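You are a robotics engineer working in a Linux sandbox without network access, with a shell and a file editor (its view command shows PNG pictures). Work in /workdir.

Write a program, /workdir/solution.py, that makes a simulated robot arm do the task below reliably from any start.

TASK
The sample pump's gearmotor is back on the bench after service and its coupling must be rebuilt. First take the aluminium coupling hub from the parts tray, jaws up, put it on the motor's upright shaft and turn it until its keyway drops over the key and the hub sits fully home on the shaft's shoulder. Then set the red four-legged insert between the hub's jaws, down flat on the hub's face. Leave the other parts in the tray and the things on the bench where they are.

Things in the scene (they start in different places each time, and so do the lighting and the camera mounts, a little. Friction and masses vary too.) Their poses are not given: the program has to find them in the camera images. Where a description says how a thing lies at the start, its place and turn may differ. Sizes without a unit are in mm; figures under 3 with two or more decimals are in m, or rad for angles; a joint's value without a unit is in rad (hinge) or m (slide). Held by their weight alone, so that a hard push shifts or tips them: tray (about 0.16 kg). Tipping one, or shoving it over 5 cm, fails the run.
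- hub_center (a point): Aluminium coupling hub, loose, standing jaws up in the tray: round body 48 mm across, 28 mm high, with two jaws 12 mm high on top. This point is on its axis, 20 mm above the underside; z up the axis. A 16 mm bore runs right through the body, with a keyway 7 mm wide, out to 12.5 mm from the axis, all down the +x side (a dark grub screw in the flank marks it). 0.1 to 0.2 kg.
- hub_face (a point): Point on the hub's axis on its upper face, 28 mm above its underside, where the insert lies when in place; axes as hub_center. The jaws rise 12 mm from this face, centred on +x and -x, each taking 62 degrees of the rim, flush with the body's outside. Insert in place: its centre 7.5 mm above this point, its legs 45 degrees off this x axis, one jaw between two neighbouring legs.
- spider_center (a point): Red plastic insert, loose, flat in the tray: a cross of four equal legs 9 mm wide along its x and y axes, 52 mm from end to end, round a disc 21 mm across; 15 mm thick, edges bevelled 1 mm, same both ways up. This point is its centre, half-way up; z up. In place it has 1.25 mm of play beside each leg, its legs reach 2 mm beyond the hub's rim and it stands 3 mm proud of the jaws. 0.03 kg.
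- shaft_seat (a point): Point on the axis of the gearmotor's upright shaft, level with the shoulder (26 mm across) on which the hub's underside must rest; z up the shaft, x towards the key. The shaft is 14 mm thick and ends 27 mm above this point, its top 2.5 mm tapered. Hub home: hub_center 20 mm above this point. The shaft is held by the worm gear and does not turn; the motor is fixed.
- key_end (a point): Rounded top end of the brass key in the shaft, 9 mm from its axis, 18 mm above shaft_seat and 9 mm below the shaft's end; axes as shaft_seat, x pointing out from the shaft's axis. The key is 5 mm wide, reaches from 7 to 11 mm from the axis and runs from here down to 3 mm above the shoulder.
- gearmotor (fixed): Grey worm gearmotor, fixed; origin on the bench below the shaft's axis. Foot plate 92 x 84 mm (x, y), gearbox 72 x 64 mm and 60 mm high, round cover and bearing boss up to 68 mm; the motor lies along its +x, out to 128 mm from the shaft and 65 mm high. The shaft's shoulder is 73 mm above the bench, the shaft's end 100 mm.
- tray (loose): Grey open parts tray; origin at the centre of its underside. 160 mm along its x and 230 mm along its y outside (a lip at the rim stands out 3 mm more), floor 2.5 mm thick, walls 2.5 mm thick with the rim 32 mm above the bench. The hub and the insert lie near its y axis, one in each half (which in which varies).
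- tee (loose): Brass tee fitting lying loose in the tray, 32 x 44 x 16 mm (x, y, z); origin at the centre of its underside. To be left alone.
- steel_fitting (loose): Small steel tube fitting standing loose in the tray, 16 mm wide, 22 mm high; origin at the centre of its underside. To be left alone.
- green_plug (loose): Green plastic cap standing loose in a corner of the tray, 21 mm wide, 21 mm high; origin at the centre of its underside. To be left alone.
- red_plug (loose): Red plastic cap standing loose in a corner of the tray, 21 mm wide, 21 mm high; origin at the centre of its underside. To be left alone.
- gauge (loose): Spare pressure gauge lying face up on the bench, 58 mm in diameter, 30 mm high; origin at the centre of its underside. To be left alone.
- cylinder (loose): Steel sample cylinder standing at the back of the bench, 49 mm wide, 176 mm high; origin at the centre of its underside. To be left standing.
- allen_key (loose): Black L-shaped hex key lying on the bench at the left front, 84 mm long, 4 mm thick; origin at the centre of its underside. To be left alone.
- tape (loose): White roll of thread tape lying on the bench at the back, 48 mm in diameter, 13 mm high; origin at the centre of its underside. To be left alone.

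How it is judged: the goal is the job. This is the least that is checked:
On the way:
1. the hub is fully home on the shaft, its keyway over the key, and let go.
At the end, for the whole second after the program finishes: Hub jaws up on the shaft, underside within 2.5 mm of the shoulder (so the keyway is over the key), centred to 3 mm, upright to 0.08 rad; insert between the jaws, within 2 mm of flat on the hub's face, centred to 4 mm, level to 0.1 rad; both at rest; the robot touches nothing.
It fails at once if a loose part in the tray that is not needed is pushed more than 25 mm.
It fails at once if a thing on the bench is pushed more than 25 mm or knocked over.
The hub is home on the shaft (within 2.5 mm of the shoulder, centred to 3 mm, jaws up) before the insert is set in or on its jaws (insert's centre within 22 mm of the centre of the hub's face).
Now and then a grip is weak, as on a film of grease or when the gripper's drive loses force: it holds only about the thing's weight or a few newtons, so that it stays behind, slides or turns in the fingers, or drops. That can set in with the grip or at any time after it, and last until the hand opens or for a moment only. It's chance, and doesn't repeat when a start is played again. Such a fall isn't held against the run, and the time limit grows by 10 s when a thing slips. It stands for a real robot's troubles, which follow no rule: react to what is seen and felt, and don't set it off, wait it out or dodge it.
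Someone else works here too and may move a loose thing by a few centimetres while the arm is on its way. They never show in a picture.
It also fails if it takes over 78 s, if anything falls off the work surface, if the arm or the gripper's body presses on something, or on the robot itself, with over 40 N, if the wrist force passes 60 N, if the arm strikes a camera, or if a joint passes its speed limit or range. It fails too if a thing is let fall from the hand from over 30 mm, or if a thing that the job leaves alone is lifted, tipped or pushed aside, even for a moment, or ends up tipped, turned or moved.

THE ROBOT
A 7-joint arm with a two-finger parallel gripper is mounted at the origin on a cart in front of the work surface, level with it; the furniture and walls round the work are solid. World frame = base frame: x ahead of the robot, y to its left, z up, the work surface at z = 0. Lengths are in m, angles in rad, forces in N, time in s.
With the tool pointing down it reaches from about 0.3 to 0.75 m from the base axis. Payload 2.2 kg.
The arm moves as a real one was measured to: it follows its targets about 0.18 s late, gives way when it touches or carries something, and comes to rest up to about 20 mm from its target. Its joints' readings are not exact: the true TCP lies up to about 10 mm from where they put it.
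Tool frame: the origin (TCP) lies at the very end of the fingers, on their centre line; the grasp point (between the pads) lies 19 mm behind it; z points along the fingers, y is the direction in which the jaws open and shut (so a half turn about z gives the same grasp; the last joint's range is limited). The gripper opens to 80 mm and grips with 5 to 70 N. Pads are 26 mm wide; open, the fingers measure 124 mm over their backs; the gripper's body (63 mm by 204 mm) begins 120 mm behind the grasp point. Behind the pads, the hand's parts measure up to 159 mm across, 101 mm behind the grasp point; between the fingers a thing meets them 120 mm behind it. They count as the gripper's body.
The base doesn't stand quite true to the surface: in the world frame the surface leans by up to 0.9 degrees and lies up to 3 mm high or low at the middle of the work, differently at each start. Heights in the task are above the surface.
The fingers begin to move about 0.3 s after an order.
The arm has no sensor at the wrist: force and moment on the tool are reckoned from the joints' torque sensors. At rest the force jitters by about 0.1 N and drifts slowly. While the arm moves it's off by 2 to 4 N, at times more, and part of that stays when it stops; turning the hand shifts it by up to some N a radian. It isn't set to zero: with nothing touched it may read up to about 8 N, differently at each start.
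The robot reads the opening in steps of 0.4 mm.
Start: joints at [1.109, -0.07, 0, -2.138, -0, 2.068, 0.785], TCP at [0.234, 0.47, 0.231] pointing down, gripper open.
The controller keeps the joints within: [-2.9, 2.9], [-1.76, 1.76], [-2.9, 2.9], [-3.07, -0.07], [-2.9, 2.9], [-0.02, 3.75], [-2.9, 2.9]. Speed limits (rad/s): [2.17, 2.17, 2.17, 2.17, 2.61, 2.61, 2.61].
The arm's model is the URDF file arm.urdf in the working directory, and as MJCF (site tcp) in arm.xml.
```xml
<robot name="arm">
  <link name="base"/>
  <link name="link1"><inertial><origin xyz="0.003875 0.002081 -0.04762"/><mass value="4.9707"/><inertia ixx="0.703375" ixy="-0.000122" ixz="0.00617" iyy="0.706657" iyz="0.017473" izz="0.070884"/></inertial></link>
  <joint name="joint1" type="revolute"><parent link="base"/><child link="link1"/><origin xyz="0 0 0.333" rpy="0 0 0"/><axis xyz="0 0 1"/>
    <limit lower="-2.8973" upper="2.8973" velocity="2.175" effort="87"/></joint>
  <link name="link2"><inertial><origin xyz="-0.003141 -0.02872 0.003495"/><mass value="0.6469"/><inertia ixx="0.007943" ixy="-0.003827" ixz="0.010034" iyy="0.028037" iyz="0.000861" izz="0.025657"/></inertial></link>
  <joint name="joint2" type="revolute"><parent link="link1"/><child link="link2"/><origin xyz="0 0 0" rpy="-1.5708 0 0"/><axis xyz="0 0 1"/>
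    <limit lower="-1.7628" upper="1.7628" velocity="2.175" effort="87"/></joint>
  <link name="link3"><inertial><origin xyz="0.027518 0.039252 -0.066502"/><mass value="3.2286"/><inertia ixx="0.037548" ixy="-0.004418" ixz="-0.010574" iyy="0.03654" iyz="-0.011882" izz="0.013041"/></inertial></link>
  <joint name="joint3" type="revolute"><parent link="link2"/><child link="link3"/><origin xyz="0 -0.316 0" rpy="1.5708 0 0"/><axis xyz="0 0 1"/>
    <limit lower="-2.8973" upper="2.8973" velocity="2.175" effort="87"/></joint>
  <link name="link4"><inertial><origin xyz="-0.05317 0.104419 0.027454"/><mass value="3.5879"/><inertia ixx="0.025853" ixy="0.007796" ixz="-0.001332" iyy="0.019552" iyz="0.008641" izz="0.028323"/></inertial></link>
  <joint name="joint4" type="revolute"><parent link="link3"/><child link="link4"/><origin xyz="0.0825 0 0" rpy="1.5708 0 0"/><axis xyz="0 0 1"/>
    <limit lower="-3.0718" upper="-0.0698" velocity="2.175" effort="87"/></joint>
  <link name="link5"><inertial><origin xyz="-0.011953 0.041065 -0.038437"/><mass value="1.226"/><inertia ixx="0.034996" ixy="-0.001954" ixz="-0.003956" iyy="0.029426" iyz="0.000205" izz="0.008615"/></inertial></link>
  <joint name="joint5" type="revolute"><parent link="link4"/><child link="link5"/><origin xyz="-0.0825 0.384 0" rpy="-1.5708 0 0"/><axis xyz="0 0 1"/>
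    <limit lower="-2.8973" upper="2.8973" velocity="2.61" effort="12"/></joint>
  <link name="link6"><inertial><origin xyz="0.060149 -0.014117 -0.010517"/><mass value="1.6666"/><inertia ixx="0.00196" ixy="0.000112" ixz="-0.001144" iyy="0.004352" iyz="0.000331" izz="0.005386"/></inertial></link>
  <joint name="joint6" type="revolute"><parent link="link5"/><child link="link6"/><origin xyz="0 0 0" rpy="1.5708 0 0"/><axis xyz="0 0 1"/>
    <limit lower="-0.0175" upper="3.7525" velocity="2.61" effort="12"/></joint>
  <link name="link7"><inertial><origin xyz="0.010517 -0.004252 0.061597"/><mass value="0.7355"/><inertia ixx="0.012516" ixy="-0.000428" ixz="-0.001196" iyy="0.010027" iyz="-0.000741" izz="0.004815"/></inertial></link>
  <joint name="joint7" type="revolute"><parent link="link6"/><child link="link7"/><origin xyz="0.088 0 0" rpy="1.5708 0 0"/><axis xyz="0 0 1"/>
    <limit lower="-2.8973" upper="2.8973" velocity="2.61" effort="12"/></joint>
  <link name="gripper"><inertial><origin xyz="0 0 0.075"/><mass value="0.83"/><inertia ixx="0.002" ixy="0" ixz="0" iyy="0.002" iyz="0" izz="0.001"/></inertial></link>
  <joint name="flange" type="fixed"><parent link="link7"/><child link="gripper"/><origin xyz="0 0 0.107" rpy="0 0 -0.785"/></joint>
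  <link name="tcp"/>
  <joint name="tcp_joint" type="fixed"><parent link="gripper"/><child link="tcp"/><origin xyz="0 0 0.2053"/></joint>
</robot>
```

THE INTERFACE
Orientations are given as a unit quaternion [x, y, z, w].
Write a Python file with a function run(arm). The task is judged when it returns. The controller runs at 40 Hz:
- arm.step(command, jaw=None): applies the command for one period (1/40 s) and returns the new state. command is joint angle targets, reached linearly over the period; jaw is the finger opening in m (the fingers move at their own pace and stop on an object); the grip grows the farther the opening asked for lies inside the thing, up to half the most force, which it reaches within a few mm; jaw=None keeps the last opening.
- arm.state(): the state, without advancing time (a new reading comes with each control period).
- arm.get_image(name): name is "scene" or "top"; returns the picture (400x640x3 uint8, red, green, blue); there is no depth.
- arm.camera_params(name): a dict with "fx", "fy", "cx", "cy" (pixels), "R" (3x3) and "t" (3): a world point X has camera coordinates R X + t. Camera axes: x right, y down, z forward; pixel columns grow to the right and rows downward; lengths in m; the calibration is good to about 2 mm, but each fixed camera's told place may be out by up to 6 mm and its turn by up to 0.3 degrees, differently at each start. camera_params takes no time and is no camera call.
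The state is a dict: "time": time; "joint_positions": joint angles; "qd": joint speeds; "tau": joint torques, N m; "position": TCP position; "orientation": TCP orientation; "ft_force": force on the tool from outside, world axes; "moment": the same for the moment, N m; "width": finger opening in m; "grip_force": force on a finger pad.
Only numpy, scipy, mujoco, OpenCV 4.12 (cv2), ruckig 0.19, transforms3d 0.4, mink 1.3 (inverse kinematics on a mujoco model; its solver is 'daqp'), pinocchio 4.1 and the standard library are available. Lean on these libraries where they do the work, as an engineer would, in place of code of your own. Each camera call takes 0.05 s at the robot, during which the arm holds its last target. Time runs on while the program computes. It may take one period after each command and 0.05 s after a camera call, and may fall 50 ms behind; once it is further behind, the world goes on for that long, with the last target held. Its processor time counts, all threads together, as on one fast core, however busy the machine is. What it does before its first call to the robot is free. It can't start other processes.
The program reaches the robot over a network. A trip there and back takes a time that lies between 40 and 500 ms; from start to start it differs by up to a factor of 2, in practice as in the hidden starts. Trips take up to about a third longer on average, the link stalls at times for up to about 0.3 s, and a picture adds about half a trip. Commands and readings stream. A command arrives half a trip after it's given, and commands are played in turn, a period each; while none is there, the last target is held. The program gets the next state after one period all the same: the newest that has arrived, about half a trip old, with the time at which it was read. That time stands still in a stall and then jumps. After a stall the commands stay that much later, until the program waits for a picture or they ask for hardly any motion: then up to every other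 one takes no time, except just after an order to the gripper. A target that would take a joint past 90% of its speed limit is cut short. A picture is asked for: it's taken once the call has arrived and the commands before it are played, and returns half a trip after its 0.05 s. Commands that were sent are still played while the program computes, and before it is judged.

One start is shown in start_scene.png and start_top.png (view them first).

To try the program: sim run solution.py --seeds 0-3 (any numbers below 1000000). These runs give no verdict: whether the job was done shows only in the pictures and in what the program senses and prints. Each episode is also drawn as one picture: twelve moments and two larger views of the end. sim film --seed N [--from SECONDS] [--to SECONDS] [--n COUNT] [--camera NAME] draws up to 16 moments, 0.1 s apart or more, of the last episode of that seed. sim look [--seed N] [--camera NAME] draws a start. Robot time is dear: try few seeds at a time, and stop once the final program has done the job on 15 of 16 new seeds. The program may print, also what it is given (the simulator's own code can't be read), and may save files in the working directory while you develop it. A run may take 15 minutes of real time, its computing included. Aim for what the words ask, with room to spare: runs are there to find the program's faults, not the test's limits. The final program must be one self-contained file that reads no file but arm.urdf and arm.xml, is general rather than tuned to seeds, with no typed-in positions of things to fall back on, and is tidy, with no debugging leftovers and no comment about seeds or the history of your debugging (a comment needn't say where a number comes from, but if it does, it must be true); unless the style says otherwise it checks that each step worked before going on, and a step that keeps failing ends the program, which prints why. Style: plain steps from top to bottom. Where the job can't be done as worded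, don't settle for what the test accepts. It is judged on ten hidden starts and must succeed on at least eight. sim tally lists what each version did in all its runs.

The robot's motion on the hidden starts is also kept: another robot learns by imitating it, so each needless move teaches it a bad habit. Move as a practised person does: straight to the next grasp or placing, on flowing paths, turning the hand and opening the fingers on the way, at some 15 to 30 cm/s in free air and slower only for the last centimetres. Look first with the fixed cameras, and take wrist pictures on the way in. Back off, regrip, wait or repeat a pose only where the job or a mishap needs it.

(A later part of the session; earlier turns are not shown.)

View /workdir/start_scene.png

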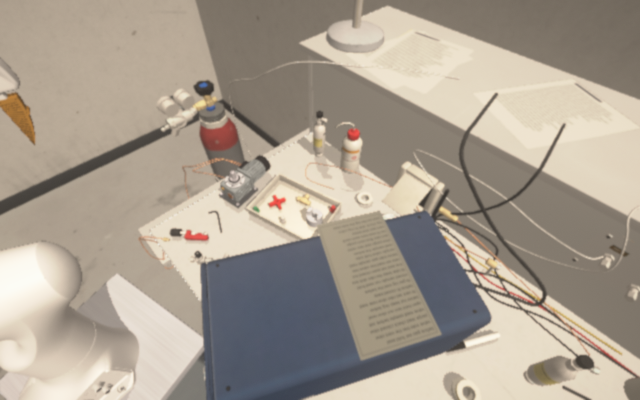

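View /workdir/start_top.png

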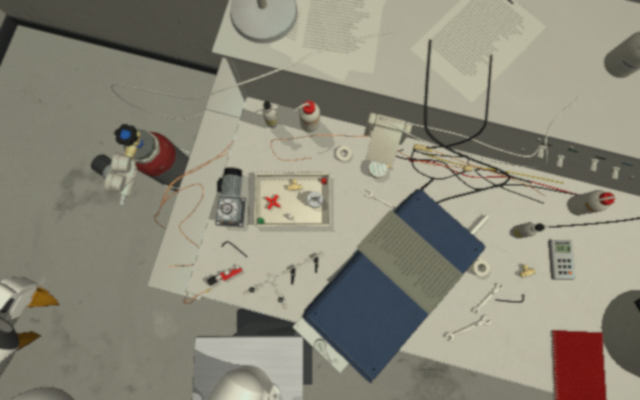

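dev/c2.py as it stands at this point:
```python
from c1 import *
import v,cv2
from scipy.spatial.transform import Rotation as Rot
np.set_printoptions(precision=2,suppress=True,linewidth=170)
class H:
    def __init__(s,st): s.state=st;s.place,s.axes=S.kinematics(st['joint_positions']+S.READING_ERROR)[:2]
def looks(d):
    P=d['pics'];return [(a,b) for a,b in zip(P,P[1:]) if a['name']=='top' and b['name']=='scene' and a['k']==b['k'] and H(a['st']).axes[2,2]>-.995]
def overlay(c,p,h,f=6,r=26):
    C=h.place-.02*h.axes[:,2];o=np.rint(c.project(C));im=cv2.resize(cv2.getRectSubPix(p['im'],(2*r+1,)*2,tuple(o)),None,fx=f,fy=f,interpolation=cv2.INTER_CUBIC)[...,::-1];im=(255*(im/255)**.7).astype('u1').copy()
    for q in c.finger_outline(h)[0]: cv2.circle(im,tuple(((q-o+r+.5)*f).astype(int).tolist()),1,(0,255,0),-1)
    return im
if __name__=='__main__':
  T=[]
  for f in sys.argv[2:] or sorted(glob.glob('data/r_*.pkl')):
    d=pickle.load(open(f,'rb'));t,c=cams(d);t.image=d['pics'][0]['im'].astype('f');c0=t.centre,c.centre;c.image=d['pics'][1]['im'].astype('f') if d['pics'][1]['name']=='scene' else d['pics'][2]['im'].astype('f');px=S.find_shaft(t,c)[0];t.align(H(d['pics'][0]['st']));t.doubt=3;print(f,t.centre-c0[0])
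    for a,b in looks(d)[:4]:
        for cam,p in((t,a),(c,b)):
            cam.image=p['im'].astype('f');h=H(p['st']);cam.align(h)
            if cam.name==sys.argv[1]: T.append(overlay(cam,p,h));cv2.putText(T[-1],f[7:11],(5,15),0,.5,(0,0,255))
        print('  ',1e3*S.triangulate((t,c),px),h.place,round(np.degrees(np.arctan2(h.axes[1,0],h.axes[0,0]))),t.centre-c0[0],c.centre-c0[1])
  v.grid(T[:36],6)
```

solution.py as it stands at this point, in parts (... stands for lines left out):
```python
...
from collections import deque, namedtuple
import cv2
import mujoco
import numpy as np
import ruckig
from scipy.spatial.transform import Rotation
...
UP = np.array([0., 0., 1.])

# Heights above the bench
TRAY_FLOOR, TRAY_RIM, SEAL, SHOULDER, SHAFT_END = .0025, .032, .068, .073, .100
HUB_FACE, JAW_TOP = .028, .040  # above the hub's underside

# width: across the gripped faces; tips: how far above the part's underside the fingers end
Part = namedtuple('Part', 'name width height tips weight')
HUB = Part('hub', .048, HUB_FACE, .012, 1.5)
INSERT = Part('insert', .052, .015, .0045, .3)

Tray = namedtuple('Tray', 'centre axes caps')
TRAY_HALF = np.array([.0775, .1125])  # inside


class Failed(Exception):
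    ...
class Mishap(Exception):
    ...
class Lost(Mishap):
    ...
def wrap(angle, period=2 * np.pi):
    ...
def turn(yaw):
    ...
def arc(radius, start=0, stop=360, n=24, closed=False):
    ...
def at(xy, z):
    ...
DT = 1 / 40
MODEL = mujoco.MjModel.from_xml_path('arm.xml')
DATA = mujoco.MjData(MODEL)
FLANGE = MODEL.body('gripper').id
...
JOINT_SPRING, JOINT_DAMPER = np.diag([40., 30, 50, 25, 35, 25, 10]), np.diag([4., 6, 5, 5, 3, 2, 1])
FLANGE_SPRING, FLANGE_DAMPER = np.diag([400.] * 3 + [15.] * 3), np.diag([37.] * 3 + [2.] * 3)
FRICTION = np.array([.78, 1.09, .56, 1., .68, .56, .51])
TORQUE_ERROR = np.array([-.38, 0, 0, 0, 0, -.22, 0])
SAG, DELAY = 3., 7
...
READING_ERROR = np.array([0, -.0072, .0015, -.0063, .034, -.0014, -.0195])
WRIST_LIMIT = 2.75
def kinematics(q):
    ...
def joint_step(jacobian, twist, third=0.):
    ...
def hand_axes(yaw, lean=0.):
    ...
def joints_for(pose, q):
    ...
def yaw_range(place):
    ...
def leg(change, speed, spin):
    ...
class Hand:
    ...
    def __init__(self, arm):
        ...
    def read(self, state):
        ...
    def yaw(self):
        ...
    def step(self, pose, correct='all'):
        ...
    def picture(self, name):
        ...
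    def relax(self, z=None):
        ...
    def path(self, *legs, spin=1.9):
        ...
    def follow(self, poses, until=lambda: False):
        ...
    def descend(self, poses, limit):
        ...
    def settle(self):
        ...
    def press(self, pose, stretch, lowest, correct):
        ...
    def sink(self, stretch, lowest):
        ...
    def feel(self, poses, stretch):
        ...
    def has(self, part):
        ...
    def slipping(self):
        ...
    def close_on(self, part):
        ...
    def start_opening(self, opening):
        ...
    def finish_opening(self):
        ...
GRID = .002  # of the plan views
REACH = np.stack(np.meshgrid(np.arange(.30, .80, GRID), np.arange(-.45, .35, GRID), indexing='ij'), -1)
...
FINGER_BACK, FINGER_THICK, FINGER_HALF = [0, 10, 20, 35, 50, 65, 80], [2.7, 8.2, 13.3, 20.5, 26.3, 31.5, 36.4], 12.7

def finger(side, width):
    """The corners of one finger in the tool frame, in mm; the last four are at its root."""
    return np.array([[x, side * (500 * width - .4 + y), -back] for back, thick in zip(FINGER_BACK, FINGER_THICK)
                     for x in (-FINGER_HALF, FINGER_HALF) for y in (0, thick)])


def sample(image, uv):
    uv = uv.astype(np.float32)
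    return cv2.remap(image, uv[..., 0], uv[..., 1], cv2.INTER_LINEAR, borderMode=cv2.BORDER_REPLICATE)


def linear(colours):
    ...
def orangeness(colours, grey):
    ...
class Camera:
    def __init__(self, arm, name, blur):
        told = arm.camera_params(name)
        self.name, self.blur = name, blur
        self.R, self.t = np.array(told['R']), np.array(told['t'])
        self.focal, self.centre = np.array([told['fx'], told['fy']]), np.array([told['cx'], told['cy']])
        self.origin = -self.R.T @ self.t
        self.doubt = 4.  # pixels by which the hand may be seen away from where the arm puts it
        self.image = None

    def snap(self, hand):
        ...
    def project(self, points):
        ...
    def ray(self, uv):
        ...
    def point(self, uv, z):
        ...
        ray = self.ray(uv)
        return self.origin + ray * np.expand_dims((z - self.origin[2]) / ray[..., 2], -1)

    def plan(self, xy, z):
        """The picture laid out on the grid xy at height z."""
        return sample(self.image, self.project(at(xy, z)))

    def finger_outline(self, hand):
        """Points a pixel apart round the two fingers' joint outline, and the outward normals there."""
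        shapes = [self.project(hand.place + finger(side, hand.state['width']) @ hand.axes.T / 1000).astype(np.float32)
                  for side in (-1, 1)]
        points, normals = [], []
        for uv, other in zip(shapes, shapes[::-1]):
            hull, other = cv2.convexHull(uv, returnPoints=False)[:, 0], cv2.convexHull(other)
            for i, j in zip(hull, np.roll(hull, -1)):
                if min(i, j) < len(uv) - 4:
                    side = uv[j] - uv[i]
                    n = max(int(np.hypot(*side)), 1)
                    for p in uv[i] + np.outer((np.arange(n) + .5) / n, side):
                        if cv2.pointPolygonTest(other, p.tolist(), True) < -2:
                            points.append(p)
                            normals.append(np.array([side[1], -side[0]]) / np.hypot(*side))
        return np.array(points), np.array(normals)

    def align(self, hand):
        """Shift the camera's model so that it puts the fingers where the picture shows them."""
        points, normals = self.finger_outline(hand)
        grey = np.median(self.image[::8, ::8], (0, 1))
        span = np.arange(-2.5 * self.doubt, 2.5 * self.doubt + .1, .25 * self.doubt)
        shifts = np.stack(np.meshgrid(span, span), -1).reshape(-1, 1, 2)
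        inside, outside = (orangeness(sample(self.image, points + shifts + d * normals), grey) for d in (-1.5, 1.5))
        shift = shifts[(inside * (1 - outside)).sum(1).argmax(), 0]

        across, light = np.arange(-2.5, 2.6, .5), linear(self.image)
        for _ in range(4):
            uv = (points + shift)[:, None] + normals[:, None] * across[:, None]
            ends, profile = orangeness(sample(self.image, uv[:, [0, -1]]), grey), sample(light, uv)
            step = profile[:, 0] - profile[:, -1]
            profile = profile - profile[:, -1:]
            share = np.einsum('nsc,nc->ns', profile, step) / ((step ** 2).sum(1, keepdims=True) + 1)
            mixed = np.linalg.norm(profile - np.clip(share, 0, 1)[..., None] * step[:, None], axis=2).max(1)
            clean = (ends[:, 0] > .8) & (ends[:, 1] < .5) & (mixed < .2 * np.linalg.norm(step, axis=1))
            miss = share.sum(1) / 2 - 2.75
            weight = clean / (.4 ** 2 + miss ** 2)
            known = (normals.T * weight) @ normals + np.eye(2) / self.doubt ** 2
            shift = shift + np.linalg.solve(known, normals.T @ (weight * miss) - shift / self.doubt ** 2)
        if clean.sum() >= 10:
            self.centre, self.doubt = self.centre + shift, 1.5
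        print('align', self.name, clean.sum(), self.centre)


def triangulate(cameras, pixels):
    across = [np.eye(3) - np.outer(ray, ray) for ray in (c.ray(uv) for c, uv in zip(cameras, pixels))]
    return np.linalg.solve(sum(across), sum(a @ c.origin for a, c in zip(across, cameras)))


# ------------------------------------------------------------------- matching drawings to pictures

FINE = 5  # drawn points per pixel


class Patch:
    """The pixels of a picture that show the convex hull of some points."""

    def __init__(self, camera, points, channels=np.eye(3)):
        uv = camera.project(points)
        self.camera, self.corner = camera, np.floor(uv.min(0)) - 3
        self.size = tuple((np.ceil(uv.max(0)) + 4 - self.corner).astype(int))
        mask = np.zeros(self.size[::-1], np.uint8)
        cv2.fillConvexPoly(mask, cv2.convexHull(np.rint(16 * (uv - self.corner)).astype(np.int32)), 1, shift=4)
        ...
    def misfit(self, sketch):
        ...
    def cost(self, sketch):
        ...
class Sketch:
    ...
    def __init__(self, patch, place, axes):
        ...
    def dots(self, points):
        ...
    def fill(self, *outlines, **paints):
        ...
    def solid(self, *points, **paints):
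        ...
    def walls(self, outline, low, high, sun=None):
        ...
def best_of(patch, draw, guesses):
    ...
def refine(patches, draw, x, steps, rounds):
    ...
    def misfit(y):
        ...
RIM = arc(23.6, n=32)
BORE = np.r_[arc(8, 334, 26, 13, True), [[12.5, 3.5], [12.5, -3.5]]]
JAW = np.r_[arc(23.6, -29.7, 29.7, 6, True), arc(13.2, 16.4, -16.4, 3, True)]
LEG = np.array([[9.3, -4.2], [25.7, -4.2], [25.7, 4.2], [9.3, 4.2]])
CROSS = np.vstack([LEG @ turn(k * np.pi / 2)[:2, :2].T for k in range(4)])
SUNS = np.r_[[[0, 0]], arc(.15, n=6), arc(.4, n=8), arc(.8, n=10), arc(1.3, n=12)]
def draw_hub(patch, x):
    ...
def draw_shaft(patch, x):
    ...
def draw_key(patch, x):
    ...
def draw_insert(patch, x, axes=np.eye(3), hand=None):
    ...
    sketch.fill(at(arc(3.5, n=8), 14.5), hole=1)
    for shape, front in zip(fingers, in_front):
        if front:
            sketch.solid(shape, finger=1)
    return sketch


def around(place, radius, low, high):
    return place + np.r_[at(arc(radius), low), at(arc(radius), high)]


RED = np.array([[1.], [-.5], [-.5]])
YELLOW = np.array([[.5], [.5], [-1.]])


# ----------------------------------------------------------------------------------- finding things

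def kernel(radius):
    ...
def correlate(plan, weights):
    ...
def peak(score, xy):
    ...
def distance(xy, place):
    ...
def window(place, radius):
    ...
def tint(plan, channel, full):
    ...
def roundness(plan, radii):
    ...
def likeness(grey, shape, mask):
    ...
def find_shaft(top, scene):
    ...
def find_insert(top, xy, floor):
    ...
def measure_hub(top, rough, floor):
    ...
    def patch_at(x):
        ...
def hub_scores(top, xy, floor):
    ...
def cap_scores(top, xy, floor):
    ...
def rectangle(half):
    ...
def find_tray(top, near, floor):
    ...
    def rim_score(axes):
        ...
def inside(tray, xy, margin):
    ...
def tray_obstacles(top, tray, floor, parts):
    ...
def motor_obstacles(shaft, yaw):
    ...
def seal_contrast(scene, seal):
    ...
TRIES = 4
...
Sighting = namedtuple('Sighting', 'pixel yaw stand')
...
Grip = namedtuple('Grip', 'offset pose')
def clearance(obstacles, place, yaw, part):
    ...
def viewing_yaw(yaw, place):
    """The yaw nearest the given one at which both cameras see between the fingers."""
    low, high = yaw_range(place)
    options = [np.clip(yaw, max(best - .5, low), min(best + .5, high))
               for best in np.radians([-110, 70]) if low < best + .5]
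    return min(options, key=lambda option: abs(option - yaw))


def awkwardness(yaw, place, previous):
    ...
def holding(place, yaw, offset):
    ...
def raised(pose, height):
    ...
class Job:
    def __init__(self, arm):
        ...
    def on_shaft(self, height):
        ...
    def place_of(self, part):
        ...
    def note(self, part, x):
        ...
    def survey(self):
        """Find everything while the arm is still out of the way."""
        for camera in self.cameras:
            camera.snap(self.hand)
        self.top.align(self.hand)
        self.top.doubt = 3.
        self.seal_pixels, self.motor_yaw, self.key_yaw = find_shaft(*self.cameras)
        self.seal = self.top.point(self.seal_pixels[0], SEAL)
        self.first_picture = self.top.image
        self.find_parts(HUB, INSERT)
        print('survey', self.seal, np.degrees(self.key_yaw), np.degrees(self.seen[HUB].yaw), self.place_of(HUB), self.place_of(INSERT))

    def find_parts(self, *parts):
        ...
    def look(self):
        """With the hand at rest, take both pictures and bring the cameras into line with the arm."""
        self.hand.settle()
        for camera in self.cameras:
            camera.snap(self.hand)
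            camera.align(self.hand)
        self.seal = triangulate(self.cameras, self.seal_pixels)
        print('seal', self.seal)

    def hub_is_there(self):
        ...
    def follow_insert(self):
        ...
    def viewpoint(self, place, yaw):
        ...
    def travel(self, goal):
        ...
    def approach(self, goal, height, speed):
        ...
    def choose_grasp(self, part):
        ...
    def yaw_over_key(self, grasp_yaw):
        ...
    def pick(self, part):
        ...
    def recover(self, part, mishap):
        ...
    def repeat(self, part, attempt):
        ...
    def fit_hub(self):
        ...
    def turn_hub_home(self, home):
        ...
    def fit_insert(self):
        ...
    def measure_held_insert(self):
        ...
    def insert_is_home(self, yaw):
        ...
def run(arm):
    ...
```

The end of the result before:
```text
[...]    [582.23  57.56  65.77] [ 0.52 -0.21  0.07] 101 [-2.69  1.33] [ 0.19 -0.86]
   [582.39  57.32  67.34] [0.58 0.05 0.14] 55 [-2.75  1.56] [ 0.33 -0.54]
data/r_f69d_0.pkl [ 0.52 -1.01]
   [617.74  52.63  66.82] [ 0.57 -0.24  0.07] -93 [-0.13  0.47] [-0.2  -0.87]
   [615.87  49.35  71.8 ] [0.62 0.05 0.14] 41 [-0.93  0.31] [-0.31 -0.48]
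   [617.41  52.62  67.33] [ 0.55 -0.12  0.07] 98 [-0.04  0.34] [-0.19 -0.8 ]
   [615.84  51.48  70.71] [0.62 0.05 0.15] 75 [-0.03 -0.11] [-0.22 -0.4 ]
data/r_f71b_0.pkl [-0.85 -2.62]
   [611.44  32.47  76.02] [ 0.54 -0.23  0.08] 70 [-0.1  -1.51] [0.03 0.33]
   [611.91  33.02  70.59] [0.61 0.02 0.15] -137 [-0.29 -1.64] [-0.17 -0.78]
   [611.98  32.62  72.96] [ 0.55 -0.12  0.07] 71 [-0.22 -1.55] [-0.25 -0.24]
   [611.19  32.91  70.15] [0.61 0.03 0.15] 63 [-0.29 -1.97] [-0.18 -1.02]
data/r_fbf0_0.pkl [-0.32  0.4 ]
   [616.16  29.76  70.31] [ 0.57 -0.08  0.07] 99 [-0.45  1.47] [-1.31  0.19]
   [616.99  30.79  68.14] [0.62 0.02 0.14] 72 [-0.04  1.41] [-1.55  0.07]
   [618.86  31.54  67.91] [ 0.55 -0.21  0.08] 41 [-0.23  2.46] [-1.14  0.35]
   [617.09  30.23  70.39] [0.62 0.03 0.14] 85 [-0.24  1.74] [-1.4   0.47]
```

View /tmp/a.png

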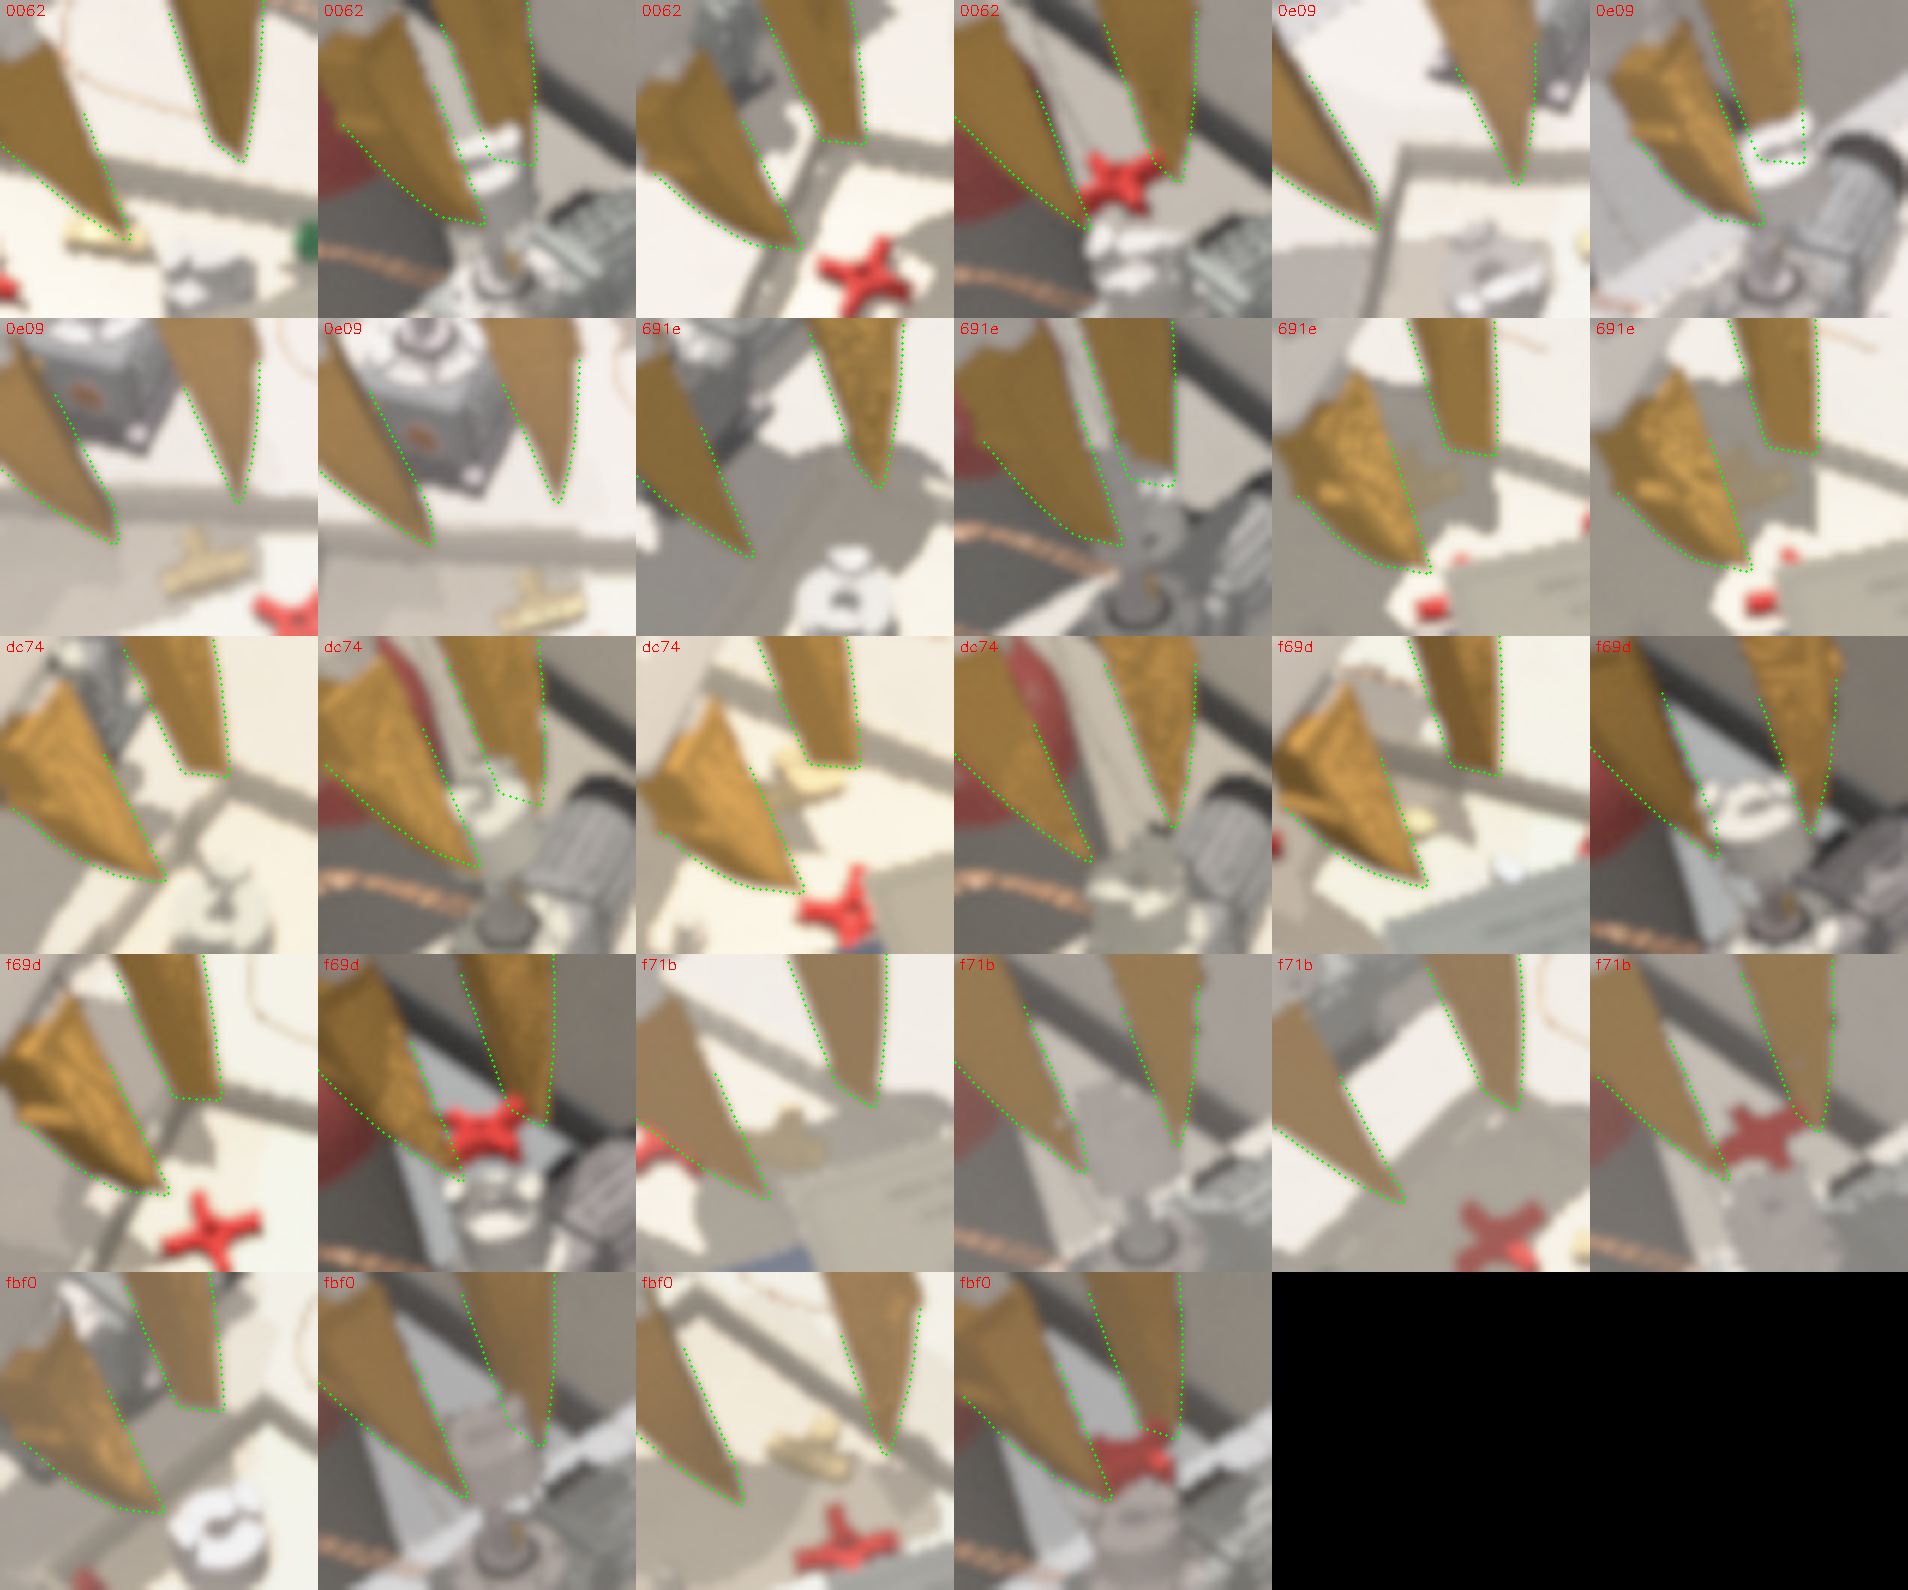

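```bash
cd /workdir; python - <<'E'
s=open('solution.py').read()
def rep(a,b):
    global s
    assert s.count(a)==1,(s.count(a),a); s=s.replace(a,b)
def between(a,b,new):
    global s
    i=s.index(a); j=s.index(b,i) if b else len(s); s=s[:i]+new+s[j:]
between("    def finger_outline(","def triangulate",'''    def finger_outline(self, hand):
        """Points a pixel apart on the edges of the fingers that nothing hides, and the outward normals there."""
        def seen(corners):
            return self.project(hand.place + corners @ hand.axes.T / 1000).astype(np.float32)

        eye = hand.axes.T @ self.ray(self.project(hand.place))
        points, normals = [], []
        for side in -1, 1:
            uv = seen(finger(side, hand.state['width']))
            blocks = [finger(-side, hand.state['width']), HAND_BODY]
            if hand.part and side * eye[1] > -.1:
                blocks.append(1000 * around(hand.part.tips * UP, hand.part.width / 2, -hand.part.top, 0))
            blocks = [cv2.convexHull(seen(block)) for block in blocks]
            hull = cv2.convexHull(uv, returnPoints=False)[:, 0]
            for i, j in zip(hull, np.roll(hull, -1)):
                if min(i, j) < len(uv) - 4:
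                    edge = uv[j] - uv[i]
                    n = max(int(np.hypot(*edge)), 1)
                    for p in uv[i] + np.outer((np.arange(n) + .5) / n, edge):
                        if all(cv2.pointPolygonTest(block, p.tolist(), True) < -1.5 for block in blocks):
                            points.append(p)
                            normals.append(np.array([edge[1], -edge[0]]) / np.hypot(*edge))
        return np.array(points), np.array(normals)

    def align(self, hand, drift):
        """Shift the camera's model to put the fingers where the picture shows them: one step of a Kalman filter.

        drift is how many pixels the shift may have changed by since the last time."""
        self.doubt = self.doubt + drift ** 2 * np.eye(2)
        prior = np.linalg.inv(self.doubt)
        points, normals = self.finger_outline(hand)
        if len(points) == 0:
            return
        grey = np.median(self.image[::8, ::8], (0, 1))
        span = np.linspace(-1, 1, 21) * 3 * max(np.sqrt(self.doubt.max()), 1)
        shifts = np.stack(np.meshgrid(span, span), -1).reshape(-1, 1, 2)
        within, beyond = (orangeness(sample(self.image, points + shifts + d * normals), grey) for d in (-1.5, 1.5))
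        shift = shifts[(within * (1 - beyond)).sum(1).argmax(), 0]

        across, light = np.arange(-2.5, 2.6, .5), linear(self.image)
        for _ in range(5):
            uv = (points + shift)[:, None] + normals[:, None] * across[:, None]
            ends, profile = orangeness(sample(self.image, uv[:, [0, -1]]), grey), sample(light, uv)
            profile = profile - profile[:, -1:]
            step = profile[:, 0]
            share = np.einsum('nsc,nc->ns', profile, step) / ((step ** 2).sum(1, keepdims=True) + 1)
            mixed = np.linalg.norm(profile - np.clip(share, 0, 1)[..., None] * step[:, None], axis=2).max(1)
            clean = (ends[:, 0] > .8) & (ends[:, 1] < .5) & (mixed < .2 * np.linalg.norm(step, axis=1))
            miss = share.sum(1) / 2 - 2.75
            weight = clean / (1 + (miss / .4) ** 2)
            known = (normals.T * weight) @ normals + .1 * np.eye(2)
            shift = shift + np.linalg.solve(known, normals.T @ (weight * miss))
        self.doubt = np.linalg.inv(prior + known)
        self.centre = self.centre + self.doubt @ known @ shift
        print('align', self.name, clean.sum(), shift, self.centre)


''')
rep("self.doubt = 4.  # pixels by which the hand may be seen away from where the arm puts it","self.doubt = 9 * np.eye(2)  # the covariance of centre")
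rep('''def sample(image, uv):''','''HAND_BODY = np.array([[x, y, z] for x in (-34, 34) for y in (-100, 100) for z in (-125, -210)])


def around(place, radius, low, high):
    """Points round both ends of an upright cylinder."""
    return place + np.r_[at(arc(radius), low), at(arc(radius), high)]


def sample(image, uv):''')
rep('''def around(place, radius, low, high):
    return place + np.r_[at(arc(radius), low), at(arc(radius), high)]


RED''','RED')
rep("'name width height tips weight'","'name width height top tips weight'")
rep("HUB_FACE, .012, 1.5)","HUB_FACE, JAW_TOP, .012, 1.5)")
rep(".052, .015, .0045, .3)",".052, .015, .015, .002, .3)")
rep("""        self.top.align(self.hand)
        self.top.doubt = 3.
""","""        self.top.align(self.hand, 0)
        self.top.doubt += np.eye(2)
""")
rep("camera.align(self.hand)","camera.align(self.hand, .35)")
rep("max(best - .5, low), min(best + .5, high))","max(best - .35, low), min(best + .35, high))")
rep("if low < best + .5]","if low < best + .35]")
open('solution.py','w').write(s)
E
cd dev; sed -i "s/def __init__(s,st): s.state=st;/def __init__(s,st): s.state=st;s.part=None if st['grip_force']<5 else S.HUB if st['width']<.047 else S.INSERT;/; s/t.align(H(d\['pics'\]\[0\]\['st'\]));t.doubt=3/t.align(H(d['pics'][0]['st']),0);t.doubt+=np.eye(2)/; s/cam.align(h)/cam.align(h,.35)/" c2.py; python c2.py top
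```

View /tmp/a.png

```text
data/r_0062_0.pkl [-1.46 -1.83]
   [597.49  50.4   68.4 ] [ 0.59 -0.21  0.08] 65 [-0.84 -1.86] [-2.28 -0.04]
   [597.28  50.89  67.13] [0.6  0.04 0.14] -84 [-0.75 -2.03] [-2.22 -0.31]
   [596.85  50.55  69.3 ] [ 0.53 -0.1   0.07] -81 [-0.8  -1.94] [-1.97  0.03]
   [597.38  49.88  66.94] [0.6  0.05 0.14] 67 [-1.03 -2.08] [-2.6  -0.42]
data/r_0e09_0.pkl [0.89 0.84]
   [639.3    0.95  66.  ] [ 0.49 -0.06  0.07] 40 [0.56 0.29] [-0.63 -1.8 ]
   [638.87  -0.29  67.02] [0.65 0.   0.12] 99 [0.35 0.1 ] [-1.   -1.76]
   [638.49   0.36  67.06] [ 0.55 -0.1   0.05] 40 [0.45 0.09] [-0.62 -1.8 ]
   [638.82   0.58  65.58] [ 0.55 -0.09  0.07] 40 [0.41 0.12] [-0.65 -2.03]
data/r_691e_0.pkl [1.66 0.29]
   [571.91  45.29  59.48] [ 0.52 -0.1   0.07] 62 [ 2.44 -0.37] [-0.62 -0.26]
   [571.57  43.76  61.28] [0.57 0.04 0.14] 99 [ 1.78 -0.08] [-0.46 -0.19]
   [571.67  43.21  61.3 ] [ 0.53 -0.22  0.07] 99 [ 1.59 -0.03] [-0.61 -0.24]
   [571.52  43.21  60.4 ] [ 0.53 -0.22  0.07] 99 [ 1.47 -0.06] [-0.53 -0.49]
data/r_dc74_0.pkl [-2.82  1.65]
   [582.05  57.94  66.37] [ 0.53 -0.07  0.07] 100 [-2.51  1.28] [ 0.35 -0.72]
   [580.8   57.75  64.4 ] [0.58 0.05 0.14] 90 [-2.83  0.92] [ 0.62 -1.49]
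   [581.53  57.03  66.31] [ 0.52 -0.21  0.07] 101 [-2.81  1.1 ] [ 0.21 -0.94]
   [582.21  57.21  66.68] [0.58 0.05 0.14] 55 [-2.81  1.44] [ 0.25 -0.72]
data/r_f69d_0.pkl [ 0.51 -0.98]
   [615.72  51.72  68.7 ] [ 0.57 -0.24  0.07] -93 [-0.11 -0.26] [-0.22 -0.87]
   [616.27  51.67  68.54] [0.62 0.05 0.14] 41 [-0.17 -0.05] [-0.3  -0.81]
   [616.95  52.09  67.95] [ 0.55 -0.12  0.07] 98 [-0.16  0.22] [-0.22 -0.8 ]
   [616.39  51.93  68.73] [0.62 0.05 0.15] 75 [-0.04 -0.04] [-0.28 -0.71]
data/r_f71b_0.pkl [-0.85 -2.59]
   [611.14  32.18  76.39] [ 0.54 -0.23  0.08] 70 [-0.17 -1.59] [0.03 0.32]
   [611.44  32.86  72.88] [0.61 0.02 0.15] -137 [-0.2  -1.66] [ 0.   -0.37]
   [611.86  32.61  73.05] [ 0.55 -0.12  0.07] 71 [-0.22 -1.58] [-0.22 -0.25]
   [611.38  33.06  71.19] [0.61 0.03 0.15] 63 [-0.18 -1.84] [-0.11 -0.73]
data/r_fbf0_0.pkl [-0.31  0.45]
   [614.74  29.04  71.89] [ 0.57 -0.08  0.07] 99 [-0.47  0.98] [-1.31  0.2 ]
   [615.64  29.76  70.29] [0.62 0.02 0.14] 72 [-0.24  1.08] [-1.49  0.15]
   [617.33  31.33  68.75] [ 0.55 -0.21  0.08] 41 [0.01 1.73] [-1.21  0.27]
   [616.84  30.47  70.31] [0.62 0.03 0.14] 85 [-0.09  1.57] [-1.41  0.45]
```

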